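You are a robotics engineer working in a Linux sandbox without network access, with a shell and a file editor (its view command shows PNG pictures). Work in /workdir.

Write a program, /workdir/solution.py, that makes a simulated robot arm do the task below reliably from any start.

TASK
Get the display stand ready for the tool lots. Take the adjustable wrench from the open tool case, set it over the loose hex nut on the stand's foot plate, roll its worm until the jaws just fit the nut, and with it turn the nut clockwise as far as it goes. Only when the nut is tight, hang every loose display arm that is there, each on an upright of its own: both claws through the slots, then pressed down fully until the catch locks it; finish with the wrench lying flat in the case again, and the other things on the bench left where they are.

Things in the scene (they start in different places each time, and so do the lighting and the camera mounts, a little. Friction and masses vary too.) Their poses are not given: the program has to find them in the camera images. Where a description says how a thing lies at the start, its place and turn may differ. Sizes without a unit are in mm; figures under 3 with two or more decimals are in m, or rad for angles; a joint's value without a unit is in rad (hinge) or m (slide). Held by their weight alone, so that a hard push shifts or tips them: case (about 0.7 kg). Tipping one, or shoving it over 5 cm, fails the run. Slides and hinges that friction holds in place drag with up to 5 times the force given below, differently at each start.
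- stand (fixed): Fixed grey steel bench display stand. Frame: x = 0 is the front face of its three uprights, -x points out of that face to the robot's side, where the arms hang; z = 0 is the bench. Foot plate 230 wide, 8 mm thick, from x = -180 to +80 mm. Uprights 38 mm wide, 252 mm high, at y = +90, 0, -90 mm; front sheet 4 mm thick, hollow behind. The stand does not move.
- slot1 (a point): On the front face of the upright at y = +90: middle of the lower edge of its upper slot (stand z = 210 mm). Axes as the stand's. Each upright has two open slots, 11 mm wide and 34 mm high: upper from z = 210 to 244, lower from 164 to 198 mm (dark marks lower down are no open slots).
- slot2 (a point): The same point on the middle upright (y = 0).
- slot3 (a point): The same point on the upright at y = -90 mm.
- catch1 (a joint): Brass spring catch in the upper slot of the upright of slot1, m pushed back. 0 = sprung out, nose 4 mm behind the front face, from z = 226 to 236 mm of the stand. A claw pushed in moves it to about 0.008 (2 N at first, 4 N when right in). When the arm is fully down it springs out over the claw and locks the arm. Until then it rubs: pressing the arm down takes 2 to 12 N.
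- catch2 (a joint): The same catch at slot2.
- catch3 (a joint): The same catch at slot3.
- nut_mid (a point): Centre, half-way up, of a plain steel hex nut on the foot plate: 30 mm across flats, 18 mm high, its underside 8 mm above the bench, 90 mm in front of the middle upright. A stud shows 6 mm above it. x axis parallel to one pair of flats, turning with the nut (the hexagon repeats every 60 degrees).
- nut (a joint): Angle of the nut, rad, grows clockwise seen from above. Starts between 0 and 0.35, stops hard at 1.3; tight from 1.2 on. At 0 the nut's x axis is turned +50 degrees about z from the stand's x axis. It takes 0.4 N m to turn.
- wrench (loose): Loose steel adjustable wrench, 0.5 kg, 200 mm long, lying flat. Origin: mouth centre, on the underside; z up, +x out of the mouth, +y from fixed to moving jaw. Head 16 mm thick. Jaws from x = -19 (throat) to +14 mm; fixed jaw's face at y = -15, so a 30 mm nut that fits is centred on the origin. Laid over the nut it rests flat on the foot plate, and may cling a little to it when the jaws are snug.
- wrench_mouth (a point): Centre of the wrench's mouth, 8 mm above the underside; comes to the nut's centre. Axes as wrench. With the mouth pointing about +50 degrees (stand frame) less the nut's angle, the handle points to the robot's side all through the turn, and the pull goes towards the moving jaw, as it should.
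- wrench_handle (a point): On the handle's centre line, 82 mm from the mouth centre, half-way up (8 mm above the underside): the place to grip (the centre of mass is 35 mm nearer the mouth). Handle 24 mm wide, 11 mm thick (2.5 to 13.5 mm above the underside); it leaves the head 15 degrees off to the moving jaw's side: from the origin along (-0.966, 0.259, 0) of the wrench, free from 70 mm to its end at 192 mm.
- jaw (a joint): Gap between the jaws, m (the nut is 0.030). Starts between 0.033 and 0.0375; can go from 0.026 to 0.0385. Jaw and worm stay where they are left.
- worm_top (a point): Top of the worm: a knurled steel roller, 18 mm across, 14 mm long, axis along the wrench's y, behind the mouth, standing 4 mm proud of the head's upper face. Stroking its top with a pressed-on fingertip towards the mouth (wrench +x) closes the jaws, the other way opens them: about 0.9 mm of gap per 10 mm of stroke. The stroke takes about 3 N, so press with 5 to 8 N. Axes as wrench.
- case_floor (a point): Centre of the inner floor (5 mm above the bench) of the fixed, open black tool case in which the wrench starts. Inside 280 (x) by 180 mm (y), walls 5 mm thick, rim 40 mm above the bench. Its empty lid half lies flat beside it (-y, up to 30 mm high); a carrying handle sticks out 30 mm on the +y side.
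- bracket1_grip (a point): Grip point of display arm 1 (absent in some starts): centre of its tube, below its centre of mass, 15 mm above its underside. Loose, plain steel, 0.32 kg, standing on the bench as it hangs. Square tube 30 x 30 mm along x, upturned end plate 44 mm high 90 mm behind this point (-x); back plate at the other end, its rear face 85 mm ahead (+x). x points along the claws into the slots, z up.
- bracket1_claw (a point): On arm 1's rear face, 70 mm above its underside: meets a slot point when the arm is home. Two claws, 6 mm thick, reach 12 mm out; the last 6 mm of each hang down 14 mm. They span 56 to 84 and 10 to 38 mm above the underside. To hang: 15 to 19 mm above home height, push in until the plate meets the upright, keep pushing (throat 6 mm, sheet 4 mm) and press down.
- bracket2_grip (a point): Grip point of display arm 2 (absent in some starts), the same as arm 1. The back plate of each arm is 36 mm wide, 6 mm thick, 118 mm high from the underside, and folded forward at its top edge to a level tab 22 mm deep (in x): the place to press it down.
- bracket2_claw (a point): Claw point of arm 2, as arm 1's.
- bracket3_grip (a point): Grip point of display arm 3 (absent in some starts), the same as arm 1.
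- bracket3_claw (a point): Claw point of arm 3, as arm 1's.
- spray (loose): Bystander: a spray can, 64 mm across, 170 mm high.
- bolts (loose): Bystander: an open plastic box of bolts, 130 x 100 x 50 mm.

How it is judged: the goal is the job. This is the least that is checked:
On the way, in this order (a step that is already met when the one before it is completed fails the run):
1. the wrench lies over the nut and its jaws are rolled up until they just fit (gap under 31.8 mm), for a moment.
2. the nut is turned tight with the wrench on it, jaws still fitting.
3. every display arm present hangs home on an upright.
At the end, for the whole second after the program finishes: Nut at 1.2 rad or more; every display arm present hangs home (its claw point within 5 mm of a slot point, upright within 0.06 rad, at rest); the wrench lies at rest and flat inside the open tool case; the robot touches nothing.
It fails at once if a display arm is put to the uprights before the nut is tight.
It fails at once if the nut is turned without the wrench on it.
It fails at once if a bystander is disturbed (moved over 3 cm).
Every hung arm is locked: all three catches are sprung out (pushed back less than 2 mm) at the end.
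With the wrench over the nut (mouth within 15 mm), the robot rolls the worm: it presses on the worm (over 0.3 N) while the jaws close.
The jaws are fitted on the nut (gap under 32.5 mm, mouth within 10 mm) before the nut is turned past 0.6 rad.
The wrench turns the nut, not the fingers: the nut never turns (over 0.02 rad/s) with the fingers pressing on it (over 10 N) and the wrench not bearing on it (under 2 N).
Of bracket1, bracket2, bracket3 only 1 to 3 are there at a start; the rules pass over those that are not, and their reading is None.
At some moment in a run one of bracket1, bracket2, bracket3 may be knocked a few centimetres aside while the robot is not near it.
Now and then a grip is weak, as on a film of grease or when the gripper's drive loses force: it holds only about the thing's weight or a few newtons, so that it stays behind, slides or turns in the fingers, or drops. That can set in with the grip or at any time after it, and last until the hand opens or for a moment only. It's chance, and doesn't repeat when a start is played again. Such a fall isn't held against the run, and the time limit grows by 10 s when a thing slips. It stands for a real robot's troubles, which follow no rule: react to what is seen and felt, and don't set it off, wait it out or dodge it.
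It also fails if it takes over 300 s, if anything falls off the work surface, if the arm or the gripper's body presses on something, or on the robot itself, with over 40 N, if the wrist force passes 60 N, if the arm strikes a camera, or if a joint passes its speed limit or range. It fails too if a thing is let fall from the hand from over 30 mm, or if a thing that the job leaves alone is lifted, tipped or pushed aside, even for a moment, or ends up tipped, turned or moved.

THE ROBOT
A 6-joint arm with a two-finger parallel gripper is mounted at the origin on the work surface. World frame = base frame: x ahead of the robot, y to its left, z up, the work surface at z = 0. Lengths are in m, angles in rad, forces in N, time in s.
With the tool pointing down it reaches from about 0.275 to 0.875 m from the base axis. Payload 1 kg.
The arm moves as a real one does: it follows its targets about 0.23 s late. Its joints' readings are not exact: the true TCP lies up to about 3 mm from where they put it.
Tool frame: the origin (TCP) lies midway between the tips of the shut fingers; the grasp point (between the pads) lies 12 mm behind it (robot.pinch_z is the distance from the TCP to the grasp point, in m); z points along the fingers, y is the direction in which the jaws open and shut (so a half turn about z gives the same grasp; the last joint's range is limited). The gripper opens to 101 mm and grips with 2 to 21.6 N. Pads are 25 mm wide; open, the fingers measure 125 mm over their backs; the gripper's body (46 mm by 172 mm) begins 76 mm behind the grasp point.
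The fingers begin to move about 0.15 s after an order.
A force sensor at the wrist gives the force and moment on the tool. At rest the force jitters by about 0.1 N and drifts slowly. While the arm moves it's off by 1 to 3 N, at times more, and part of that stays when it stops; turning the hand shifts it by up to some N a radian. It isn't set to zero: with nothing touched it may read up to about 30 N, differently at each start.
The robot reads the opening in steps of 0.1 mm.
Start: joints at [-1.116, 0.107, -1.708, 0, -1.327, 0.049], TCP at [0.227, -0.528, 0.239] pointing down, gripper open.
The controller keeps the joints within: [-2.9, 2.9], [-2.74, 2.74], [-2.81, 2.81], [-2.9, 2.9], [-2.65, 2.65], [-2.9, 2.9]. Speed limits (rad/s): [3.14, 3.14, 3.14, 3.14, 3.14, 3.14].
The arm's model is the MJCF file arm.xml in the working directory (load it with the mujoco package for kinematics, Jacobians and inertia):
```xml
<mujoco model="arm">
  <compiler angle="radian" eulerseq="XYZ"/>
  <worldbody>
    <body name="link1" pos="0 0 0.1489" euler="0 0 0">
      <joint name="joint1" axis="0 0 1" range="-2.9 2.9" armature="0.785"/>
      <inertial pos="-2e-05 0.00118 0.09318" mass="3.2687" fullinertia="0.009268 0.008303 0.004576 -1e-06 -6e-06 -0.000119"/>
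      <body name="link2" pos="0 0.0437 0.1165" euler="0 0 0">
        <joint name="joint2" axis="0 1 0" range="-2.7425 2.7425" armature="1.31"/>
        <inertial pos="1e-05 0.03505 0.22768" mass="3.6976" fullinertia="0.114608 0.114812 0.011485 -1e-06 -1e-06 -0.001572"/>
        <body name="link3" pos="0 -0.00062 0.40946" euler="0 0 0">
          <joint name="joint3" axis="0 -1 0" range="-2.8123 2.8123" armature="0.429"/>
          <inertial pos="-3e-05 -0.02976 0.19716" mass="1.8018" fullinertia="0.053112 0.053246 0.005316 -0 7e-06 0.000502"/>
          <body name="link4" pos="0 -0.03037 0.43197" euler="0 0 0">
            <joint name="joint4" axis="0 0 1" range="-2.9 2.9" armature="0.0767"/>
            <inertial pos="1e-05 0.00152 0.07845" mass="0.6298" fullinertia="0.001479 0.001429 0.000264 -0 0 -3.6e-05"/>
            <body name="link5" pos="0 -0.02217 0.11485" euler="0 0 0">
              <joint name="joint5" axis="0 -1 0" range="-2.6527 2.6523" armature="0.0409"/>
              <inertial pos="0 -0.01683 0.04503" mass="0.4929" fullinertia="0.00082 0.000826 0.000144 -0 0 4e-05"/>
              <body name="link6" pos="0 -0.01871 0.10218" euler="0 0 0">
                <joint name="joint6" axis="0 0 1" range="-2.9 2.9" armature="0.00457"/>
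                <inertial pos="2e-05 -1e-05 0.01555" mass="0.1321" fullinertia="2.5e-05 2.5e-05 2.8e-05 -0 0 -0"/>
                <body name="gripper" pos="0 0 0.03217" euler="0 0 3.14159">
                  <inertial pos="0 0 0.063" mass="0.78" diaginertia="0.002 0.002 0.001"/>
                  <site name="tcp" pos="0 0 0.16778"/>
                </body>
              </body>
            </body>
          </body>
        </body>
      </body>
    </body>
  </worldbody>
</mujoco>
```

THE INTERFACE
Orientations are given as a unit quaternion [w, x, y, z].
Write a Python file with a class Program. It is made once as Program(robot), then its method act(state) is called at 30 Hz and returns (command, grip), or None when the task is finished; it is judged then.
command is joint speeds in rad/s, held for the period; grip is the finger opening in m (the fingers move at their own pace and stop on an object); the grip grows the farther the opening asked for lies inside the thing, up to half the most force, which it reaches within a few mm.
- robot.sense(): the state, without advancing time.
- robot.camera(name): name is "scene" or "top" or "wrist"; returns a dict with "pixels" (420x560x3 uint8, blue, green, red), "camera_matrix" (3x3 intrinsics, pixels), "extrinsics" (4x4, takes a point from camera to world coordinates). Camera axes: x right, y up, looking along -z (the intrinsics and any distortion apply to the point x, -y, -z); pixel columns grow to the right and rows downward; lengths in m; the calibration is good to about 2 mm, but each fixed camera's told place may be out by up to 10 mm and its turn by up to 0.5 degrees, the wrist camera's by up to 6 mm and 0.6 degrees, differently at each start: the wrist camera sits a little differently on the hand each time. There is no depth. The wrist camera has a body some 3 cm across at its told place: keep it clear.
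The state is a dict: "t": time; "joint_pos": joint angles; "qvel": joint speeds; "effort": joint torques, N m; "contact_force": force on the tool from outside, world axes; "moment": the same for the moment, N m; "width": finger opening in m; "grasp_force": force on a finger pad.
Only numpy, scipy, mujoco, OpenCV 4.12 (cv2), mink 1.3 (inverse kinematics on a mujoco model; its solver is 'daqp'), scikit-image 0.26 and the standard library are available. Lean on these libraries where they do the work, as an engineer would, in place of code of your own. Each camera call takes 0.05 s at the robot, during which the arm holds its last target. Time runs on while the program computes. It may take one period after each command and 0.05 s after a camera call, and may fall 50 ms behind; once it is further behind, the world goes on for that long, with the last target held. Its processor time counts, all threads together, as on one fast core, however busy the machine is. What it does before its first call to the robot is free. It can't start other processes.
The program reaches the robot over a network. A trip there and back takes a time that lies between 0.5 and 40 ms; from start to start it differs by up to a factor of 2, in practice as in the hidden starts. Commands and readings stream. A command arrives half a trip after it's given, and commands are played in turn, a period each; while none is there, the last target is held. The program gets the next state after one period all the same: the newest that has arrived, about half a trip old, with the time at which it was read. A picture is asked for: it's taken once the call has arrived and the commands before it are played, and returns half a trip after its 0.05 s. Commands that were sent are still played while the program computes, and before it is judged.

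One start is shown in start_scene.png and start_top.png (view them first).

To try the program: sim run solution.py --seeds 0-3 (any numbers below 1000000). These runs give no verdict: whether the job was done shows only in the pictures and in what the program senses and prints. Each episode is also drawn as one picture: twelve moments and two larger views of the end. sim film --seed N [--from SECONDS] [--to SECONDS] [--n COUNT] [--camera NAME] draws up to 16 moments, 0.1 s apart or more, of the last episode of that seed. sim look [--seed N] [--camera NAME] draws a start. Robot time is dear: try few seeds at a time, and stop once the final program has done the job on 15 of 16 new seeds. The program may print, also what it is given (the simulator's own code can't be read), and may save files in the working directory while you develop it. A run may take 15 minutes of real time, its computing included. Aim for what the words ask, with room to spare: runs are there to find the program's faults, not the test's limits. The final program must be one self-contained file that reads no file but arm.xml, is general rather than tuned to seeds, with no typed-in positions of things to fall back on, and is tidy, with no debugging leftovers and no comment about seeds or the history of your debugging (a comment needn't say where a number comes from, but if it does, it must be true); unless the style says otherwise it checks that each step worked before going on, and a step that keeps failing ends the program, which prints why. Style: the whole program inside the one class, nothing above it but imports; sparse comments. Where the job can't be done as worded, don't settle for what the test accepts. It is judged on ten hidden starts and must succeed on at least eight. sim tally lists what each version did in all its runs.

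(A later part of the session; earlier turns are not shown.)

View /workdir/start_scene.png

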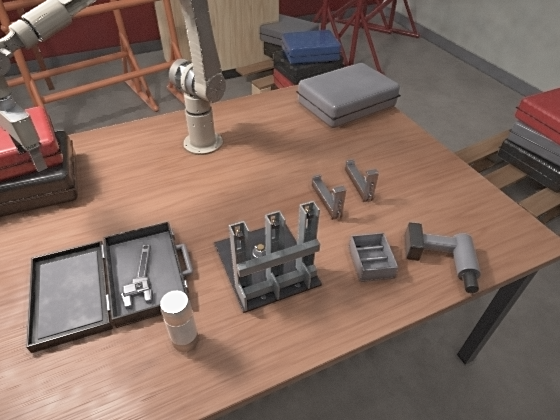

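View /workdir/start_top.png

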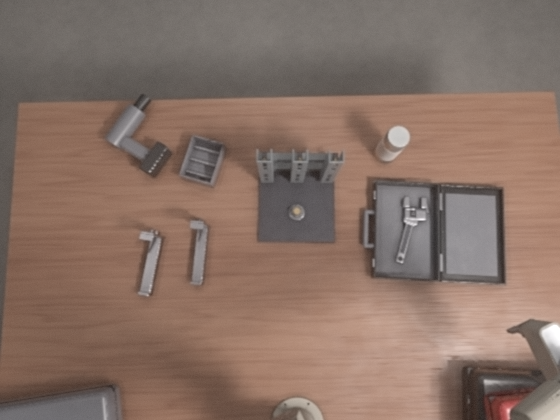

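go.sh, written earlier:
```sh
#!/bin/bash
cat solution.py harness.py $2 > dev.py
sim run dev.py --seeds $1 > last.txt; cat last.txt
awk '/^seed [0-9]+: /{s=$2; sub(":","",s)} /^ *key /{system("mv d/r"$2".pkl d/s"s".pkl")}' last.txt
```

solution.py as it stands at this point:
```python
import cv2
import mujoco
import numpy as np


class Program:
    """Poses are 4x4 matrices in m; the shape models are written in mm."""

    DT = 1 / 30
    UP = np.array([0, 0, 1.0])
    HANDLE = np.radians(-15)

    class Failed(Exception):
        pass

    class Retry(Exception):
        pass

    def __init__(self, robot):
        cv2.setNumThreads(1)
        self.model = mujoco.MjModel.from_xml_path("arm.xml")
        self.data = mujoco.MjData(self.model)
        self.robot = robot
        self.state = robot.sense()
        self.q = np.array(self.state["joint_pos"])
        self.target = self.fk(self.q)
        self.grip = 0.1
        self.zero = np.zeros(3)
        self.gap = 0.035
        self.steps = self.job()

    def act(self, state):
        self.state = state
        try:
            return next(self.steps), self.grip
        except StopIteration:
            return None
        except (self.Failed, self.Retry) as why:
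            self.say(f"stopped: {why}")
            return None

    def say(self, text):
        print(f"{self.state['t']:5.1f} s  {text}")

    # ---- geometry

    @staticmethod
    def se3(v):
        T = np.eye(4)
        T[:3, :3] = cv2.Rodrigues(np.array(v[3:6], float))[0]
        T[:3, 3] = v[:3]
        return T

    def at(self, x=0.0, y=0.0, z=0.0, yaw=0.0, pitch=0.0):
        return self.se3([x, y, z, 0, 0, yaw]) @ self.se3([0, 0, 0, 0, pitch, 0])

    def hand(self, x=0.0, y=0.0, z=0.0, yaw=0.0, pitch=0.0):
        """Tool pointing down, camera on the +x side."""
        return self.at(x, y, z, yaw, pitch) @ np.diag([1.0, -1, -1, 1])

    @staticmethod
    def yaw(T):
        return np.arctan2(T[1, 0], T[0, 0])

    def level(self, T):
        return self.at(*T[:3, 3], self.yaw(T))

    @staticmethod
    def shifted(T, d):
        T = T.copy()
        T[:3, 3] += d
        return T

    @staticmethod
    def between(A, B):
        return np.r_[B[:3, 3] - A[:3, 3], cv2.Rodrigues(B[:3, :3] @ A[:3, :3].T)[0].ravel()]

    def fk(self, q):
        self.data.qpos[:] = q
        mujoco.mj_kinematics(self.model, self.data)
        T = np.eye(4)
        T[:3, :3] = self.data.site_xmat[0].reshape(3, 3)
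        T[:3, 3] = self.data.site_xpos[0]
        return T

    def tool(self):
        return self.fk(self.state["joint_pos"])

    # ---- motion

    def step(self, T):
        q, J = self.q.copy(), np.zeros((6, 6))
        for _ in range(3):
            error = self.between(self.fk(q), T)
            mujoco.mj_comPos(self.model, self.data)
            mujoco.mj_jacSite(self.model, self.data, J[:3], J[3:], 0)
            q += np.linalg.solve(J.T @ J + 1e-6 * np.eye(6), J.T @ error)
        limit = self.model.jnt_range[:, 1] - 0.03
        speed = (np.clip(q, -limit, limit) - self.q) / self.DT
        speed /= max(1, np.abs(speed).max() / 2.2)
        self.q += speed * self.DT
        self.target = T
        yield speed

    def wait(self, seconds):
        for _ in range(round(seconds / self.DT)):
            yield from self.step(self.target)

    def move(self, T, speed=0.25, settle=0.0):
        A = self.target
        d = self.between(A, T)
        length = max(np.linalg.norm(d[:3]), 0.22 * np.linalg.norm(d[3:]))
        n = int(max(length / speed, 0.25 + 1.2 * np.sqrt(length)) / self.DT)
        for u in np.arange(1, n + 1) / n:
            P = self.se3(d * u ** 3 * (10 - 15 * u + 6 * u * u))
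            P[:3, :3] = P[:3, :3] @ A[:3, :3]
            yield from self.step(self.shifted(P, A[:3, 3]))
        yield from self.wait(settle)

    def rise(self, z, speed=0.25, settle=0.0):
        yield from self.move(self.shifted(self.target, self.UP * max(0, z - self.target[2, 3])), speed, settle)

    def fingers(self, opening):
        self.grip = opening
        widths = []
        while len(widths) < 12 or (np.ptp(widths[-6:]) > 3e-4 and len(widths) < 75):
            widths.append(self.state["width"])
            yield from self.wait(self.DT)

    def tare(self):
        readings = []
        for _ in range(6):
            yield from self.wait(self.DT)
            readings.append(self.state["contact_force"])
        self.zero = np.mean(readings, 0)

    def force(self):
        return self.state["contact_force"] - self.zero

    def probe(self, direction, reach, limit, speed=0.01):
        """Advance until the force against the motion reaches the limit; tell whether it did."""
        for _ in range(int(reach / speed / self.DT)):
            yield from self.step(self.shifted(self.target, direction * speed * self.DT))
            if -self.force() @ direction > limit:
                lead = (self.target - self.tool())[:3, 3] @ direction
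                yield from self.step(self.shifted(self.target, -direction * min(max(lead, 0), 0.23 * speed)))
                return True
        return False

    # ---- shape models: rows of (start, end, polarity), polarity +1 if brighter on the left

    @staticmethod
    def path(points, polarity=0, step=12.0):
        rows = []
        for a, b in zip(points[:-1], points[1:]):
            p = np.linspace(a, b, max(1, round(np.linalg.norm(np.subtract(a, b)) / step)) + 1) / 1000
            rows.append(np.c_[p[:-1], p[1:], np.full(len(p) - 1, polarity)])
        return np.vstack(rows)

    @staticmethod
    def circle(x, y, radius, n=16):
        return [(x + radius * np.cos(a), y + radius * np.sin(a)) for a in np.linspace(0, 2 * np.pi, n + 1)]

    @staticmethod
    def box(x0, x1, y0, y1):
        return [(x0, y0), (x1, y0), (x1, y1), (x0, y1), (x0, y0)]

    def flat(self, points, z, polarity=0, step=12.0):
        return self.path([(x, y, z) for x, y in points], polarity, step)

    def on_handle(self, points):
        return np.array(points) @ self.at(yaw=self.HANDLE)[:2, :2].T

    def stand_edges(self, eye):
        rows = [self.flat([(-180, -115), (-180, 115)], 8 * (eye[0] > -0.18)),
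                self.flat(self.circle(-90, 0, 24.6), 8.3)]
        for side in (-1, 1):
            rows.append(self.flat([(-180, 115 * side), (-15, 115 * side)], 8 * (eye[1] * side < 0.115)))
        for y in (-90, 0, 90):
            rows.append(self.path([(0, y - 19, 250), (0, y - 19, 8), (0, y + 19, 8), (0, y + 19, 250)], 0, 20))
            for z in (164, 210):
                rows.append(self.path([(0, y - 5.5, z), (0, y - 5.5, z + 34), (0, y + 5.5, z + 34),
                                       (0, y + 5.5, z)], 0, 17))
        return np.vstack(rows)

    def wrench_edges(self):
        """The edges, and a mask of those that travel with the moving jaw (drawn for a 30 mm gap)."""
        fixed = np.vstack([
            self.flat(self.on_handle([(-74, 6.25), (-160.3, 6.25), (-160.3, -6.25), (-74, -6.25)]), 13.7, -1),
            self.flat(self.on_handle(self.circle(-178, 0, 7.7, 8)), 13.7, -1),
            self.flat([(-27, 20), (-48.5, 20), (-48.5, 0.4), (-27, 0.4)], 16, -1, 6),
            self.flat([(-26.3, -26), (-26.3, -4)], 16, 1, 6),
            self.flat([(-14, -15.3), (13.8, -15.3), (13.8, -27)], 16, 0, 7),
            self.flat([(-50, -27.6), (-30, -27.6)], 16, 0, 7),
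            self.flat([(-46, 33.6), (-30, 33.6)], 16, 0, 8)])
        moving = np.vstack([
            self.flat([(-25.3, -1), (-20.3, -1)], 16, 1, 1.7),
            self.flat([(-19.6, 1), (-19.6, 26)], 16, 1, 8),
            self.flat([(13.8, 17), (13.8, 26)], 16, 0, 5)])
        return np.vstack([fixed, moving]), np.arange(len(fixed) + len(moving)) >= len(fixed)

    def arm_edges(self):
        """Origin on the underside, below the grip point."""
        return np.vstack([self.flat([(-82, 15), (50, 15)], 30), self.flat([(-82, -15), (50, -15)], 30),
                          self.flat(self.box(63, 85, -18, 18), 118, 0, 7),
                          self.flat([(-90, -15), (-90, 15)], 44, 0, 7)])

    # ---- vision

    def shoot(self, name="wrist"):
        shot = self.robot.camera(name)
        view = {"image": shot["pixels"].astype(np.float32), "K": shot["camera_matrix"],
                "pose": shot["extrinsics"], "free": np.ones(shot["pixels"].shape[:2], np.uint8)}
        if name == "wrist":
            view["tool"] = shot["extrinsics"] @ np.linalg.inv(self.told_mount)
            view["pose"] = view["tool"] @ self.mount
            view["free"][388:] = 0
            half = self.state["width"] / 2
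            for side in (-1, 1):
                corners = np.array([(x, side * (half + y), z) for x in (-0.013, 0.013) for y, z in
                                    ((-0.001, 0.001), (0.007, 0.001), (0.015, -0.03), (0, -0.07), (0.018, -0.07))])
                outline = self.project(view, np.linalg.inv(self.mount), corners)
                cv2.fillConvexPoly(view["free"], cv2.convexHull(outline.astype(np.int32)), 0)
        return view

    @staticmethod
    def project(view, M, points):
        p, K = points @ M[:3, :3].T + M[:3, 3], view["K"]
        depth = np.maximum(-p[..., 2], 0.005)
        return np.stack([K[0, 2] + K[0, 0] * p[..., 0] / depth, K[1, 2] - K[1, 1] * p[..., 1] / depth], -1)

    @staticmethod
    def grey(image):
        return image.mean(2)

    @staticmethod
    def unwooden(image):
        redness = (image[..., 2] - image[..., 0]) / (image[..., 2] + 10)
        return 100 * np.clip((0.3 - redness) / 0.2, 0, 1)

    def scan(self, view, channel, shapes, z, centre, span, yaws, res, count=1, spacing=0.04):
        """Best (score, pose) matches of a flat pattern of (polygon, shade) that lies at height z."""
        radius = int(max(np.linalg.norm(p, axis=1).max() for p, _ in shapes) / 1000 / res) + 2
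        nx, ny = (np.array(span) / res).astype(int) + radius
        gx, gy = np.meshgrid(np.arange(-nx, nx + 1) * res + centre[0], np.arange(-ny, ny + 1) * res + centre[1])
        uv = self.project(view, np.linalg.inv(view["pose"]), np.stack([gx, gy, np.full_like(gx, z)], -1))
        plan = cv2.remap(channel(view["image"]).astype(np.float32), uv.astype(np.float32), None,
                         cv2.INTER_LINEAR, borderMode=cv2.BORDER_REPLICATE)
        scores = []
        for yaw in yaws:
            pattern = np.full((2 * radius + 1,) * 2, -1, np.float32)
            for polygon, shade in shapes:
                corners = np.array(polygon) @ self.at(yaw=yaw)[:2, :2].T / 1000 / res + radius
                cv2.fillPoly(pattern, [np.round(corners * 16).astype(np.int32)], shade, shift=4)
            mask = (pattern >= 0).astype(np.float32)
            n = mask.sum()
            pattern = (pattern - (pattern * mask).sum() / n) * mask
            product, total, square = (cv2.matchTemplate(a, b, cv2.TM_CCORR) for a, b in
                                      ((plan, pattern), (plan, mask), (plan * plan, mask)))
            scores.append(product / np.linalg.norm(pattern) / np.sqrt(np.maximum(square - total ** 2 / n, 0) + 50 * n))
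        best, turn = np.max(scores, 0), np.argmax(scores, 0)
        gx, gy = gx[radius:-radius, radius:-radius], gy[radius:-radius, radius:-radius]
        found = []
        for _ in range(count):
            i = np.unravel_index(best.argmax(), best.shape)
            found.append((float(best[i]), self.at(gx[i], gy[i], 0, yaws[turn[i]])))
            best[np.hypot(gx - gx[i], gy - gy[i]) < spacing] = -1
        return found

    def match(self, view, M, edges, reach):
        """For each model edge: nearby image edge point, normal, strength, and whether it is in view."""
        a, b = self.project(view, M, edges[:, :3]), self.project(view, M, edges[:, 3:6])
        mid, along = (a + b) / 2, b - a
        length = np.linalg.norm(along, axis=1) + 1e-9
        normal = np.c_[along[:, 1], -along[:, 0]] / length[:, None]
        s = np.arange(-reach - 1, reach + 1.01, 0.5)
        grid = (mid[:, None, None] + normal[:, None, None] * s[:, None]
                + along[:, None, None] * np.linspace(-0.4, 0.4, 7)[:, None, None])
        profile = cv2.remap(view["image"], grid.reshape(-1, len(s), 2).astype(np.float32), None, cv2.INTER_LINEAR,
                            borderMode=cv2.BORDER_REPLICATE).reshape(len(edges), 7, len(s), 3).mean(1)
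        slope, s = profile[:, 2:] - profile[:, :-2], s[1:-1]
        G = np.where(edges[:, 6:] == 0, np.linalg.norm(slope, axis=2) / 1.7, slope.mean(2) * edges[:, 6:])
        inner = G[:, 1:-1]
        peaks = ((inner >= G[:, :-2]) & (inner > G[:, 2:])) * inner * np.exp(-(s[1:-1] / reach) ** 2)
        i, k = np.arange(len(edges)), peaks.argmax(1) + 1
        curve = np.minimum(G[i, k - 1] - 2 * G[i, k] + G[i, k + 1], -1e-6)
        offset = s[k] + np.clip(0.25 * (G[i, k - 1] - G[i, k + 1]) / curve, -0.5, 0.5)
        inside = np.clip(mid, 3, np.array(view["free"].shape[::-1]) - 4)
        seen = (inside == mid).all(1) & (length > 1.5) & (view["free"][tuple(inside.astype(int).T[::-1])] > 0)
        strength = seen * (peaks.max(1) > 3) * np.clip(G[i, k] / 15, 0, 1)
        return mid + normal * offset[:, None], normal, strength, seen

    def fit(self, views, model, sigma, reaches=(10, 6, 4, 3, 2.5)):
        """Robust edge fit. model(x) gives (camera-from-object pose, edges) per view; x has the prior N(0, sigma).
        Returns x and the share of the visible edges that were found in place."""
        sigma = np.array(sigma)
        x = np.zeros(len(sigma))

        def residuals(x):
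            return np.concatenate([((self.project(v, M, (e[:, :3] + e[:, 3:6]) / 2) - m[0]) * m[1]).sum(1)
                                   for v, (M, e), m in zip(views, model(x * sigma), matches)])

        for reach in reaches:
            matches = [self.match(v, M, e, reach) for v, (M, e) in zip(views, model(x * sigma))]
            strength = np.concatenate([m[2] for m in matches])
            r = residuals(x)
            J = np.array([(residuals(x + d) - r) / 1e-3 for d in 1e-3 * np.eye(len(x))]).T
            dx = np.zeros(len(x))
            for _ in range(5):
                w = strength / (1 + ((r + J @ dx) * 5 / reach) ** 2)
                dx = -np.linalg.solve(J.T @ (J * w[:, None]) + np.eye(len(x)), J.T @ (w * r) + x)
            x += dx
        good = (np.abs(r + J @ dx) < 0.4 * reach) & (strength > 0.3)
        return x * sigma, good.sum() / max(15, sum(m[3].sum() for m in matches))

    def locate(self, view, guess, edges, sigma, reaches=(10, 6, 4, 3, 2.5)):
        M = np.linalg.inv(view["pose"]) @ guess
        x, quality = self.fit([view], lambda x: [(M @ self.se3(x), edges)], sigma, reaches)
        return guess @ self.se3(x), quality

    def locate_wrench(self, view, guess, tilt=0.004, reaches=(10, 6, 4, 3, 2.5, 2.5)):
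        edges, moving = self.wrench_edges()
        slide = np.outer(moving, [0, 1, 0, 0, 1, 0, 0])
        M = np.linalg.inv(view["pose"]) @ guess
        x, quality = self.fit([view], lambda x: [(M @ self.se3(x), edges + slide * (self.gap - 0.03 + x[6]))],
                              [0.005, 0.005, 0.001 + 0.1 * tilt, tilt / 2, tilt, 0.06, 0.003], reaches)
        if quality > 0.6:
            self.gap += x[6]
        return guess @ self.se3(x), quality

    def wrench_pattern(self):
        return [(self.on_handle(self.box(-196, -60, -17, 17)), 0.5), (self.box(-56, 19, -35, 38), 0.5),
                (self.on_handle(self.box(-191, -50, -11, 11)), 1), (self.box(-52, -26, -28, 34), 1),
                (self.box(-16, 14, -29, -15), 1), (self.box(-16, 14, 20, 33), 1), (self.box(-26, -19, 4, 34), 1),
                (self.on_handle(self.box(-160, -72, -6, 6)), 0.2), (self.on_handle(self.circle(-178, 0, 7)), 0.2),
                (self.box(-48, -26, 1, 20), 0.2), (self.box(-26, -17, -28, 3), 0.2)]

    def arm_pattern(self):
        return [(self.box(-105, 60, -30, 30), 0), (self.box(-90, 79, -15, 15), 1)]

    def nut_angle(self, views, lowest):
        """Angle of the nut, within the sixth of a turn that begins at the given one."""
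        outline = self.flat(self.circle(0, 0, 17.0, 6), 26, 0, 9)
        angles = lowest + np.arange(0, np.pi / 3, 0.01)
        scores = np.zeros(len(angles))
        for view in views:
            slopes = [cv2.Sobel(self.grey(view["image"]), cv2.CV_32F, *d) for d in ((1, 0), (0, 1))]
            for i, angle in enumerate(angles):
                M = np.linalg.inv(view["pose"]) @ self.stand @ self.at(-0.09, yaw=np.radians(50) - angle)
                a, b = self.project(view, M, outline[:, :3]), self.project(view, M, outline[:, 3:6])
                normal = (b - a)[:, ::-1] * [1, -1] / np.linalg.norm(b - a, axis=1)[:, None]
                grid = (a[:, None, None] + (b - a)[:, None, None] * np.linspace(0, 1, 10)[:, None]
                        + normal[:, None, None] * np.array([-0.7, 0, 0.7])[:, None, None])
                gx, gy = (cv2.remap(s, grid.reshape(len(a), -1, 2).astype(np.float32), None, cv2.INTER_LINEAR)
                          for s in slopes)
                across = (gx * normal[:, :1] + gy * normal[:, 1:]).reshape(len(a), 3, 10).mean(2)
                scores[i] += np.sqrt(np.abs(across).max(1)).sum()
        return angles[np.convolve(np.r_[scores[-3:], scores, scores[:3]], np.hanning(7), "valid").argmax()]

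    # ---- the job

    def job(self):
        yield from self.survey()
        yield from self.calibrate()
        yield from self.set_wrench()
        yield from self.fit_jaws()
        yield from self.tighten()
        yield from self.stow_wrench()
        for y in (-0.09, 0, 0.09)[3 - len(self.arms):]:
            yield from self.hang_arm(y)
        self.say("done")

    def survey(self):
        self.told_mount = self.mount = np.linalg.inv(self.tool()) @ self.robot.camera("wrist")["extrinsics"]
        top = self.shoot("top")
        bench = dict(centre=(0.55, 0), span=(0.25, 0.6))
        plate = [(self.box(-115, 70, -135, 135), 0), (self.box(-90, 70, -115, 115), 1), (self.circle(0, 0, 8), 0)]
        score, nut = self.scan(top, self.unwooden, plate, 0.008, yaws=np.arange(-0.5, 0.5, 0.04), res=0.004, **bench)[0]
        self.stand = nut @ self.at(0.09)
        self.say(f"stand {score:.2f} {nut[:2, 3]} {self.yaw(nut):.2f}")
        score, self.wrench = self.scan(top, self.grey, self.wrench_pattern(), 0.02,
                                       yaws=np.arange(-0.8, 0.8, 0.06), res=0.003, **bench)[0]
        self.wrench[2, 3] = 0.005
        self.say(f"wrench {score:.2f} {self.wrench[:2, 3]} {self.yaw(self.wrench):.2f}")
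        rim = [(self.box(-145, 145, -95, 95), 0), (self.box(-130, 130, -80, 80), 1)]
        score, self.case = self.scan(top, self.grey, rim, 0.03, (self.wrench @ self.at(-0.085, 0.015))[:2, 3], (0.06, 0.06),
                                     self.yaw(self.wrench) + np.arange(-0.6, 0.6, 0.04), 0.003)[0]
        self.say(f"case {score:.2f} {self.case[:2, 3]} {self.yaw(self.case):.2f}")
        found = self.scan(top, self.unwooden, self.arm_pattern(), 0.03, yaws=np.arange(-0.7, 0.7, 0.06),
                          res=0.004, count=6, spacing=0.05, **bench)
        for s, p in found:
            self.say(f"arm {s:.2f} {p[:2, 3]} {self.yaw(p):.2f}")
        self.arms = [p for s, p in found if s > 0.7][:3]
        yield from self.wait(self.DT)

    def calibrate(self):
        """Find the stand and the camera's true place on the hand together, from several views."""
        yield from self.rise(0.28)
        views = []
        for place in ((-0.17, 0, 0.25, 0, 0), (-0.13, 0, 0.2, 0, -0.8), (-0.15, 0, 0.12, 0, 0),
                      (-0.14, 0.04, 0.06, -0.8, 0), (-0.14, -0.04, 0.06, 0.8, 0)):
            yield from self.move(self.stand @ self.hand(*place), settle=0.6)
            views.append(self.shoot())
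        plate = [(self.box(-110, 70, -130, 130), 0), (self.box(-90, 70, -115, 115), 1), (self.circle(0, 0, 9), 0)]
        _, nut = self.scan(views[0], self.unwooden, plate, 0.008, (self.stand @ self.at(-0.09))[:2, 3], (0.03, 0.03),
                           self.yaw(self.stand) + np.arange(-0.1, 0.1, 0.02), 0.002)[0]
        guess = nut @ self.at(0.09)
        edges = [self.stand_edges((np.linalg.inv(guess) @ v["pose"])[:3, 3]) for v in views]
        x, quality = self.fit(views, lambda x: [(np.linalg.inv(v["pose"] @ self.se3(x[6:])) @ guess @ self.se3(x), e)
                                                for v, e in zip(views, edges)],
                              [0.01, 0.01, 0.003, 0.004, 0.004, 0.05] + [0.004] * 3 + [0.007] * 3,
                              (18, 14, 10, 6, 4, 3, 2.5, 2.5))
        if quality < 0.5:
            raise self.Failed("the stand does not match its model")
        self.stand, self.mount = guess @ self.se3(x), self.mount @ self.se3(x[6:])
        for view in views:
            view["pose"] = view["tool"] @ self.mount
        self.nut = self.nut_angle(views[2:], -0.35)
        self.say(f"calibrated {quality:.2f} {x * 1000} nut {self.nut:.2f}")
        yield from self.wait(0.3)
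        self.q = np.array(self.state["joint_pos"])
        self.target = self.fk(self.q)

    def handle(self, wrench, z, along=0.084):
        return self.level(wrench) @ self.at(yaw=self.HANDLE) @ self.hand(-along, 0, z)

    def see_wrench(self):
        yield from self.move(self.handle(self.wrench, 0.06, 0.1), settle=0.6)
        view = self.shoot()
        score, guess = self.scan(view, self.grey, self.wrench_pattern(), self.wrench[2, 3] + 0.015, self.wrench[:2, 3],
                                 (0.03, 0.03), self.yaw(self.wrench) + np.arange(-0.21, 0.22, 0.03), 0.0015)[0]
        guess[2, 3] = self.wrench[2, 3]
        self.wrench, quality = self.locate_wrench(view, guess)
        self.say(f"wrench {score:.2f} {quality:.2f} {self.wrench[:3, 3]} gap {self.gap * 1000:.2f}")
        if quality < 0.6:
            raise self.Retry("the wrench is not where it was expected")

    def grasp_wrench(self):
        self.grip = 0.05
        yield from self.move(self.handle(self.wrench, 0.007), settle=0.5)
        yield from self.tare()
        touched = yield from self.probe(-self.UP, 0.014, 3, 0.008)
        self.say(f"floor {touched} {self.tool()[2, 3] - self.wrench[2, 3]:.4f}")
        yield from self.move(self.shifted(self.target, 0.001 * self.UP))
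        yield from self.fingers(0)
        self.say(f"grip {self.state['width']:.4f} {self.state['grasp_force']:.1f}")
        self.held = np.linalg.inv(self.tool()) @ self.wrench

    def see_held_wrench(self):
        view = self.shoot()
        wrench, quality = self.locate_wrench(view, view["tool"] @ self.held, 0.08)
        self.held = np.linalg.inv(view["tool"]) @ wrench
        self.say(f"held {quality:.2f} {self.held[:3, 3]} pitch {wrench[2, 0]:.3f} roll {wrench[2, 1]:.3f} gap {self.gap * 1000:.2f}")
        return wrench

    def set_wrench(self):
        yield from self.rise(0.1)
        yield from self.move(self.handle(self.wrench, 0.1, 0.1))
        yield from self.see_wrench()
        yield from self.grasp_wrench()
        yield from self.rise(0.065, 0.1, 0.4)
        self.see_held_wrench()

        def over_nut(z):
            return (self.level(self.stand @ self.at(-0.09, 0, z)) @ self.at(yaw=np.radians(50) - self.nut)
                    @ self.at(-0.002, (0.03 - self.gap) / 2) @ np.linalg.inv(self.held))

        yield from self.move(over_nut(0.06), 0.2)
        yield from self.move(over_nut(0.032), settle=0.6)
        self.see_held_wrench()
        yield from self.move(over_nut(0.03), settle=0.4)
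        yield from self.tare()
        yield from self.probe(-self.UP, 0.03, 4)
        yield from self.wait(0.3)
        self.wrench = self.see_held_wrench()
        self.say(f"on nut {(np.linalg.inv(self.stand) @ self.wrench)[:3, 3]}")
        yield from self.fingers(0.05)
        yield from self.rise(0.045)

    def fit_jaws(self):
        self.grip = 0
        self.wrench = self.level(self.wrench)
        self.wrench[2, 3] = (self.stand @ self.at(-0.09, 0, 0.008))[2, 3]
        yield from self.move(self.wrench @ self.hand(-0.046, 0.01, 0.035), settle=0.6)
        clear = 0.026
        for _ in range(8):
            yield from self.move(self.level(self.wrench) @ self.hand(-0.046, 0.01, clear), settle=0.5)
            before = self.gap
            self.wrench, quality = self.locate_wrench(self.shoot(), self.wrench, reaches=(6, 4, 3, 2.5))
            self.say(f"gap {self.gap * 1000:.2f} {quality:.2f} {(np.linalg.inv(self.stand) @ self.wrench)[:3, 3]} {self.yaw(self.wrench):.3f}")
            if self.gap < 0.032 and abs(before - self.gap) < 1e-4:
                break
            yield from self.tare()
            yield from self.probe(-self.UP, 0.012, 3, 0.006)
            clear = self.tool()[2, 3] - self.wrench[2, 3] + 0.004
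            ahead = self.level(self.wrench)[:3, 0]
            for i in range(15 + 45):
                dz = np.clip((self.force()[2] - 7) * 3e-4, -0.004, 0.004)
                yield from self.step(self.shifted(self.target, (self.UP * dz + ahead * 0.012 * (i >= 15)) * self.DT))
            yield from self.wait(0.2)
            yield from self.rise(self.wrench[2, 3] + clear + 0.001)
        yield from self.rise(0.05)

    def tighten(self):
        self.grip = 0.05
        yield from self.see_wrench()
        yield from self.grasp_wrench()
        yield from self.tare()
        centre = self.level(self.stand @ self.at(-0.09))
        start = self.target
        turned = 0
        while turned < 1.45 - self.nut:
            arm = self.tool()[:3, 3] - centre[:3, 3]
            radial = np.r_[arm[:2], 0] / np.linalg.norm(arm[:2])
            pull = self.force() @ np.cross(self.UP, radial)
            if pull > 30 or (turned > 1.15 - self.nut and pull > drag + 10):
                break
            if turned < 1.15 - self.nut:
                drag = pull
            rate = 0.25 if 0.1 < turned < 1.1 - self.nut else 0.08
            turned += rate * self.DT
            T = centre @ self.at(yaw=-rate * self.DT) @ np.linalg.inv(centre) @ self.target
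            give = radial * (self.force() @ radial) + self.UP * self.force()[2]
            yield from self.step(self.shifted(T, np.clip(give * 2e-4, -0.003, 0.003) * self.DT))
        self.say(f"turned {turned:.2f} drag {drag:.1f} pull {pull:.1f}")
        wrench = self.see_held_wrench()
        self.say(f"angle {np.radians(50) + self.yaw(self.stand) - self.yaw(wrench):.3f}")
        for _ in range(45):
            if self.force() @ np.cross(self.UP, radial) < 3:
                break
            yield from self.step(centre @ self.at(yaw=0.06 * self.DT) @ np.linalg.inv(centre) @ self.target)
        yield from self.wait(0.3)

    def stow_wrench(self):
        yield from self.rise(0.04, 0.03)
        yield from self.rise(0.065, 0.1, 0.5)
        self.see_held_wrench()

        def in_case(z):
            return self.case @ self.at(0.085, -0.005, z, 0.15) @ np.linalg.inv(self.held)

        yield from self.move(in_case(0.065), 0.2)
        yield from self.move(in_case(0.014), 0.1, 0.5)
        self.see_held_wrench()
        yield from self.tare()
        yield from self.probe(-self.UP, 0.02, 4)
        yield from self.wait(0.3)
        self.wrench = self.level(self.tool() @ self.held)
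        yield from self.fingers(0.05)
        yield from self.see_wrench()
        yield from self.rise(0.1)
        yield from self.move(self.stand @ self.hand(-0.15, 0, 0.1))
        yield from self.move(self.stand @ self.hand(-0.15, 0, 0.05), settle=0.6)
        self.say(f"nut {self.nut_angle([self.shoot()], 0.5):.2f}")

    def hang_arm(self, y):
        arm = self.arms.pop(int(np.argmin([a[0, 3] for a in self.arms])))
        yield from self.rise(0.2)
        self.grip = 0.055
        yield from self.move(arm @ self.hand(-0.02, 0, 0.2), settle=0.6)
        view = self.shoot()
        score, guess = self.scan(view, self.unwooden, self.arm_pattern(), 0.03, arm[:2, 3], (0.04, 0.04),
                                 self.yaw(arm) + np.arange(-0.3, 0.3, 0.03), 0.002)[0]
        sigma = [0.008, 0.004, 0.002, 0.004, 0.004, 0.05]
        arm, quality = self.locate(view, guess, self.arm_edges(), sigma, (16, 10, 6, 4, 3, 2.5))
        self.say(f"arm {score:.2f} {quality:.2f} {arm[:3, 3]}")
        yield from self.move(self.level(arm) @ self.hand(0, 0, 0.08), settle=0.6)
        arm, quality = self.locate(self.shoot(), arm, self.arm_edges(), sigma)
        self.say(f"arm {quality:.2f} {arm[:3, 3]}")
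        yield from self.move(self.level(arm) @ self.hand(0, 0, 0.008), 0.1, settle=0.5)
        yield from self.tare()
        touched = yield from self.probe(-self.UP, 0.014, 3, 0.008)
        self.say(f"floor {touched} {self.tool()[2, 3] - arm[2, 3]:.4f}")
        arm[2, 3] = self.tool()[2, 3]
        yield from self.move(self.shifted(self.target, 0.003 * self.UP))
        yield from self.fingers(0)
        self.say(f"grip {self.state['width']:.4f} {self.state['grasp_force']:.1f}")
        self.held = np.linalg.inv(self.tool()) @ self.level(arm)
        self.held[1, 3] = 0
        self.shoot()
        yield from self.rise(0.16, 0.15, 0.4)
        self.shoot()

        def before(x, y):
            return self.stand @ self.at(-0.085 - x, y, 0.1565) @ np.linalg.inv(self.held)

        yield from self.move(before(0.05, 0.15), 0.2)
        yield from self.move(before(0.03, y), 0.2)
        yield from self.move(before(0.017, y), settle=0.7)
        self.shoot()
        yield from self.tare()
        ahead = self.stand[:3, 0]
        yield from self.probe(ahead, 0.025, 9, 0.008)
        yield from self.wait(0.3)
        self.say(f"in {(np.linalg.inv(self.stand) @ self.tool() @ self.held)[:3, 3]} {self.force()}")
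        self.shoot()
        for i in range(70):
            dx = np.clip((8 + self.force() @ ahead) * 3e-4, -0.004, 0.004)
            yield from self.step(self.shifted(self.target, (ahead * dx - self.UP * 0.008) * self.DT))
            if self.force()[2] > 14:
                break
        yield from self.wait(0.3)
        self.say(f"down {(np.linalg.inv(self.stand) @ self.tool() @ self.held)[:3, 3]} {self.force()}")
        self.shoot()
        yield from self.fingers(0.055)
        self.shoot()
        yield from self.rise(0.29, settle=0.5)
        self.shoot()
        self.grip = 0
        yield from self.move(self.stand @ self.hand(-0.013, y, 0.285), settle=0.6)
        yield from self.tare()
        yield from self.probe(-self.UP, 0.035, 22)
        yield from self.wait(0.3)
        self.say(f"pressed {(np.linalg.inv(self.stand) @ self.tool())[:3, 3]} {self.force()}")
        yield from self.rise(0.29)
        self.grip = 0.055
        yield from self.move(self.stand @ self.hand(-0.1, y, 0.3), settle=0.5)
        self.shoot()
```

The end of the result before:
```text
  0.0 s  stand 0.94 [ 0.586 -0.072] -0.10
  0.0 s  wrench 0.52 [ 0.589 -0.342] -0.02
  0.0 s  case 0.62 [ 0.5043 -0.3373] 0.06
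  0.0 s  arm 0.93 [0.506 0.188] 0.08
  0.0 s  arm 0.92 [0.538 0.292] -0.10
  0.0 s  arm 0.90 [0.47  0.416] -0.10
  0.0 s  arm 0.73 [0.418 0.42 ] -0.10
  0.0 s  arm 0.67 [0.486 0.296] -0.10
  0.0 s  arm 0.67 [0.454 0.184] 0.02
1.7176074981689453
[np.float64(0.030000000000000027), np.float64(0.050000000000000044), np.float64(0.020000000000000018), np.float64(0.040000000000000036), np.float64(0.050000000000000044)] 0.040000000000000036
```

```bash
cd /workdir; python - <<'E'
s=open('solution.py').read()
s=s.replace("count=1, spacing=0.04)","count=1)").replace(", count=6, spacing=0.05,",", count=5,")
s=s.replace("""            best[np.hypot(gx - gx[i], gy - gy[i]) < spacing] = -1
""","""            local = np.stack([gx - gx[i], gy - gy[i]], -1) @ found[-1][1][:2, :2]
            best[(np.abs(local) < (0.16, 0.035)).all(-1)] = -1
""")
open('solution.py','w').write(s)
E
./go.sh 0
```

```text
seed 0: ran (72.07 s, 1.55 s of it while the program computed)
  peaks (forces smoothed over 0.04 s; joint_speed as a share of its limit): {'wrist_N': 24.8, 'joint_speed': 0.71}
  printed:
    key 237774116
      0.0 s  stand 0.94 [ 0.586 -0.072] -0.10
      0.0 s  wrench 0.52 [ 0.589 -0.342] -0.02
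      0.0 s  case 0.62 [ 0.5043 -0.3373] 0.06
      0.0 s  arm 0.93 [0.506 0.188] 0.08
      0.0 s  arm 0.93 [0.538 0.292] -0.10
      0.0 s  arm 0.90 [0.47  0.416] -0.10
      0.0 s  arm 0.60 [ 0.574 -0.164] -0.10
      0.0 s  arm 0.59 [0.598 0.024] -0.16
     10.7 s  calibrated 0.93 [  1.8041  -3.934   -1.2421   0.4061  -0.9603 -18.067   -3.0539   1.2826  -0.7828   6.6053  -7.7443 -13.8298] nut 0.02
     13.5 s  wrench 0.65 0.95 [ 0.583  -0.3427  0.0054] gap 35.14
     16.5 s  floor True -0.0016
     17.4 s  grip 0.0240 13.1
     18.4 s  held 0.48 [0.079  0.0021 0.0155] pitch 0.056 roll 0.004 gap 35.14
     20.6 s  held 0.06 [0.0791 0.0022 0.0155] pitch 0.000 roll -0.000 gap 35.14
     24.5 s  held 0.09 [0.0775 0.0047 0.015 ] pitch 0.005 roll 0.002 gap 35.14
     24.5 s  on nut [-0.0888 -0.0064  0.0075]
     27.8 s  gap 35.14 0.11 [-0.0881 -0.0072  0.008 ] 0.758
     33.6 s  gap 35.14 0.15 [-0.0879 -0.0071  0.0079] 0.771
     39.3 s  gap 35.14 0.16 [-0.0887 -0.008   0.0079] 0.755
     45.0 s  gap 35.14 0.16 [-0.0896 -0.0084  0.0079] 0.737
     50.2 s  gap 35.14 0.16 [-0.0903 -0.0092  0.0079] 0.723
     55.1 s  gap 35.14 0.08 [-0.09   -0.0091  0.0079] 0.721
     59.9 s  gap 35.14 0.08 [-0.0908 -0.0094  0.0079] 0.689
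     64.8 s  gap 35.14 0.16 [-0.0895 -0.0087  0.0078] 0.731
     70.4 s  wrench 0.24 0.12 [ 0.5728 -0.1091  0.0065] gap 35.14
     70.4 s  stopped: the wrench is not where it was expected
seed 0 drawn, picture: /workdir/pics/film_4_0.png
1 run
```

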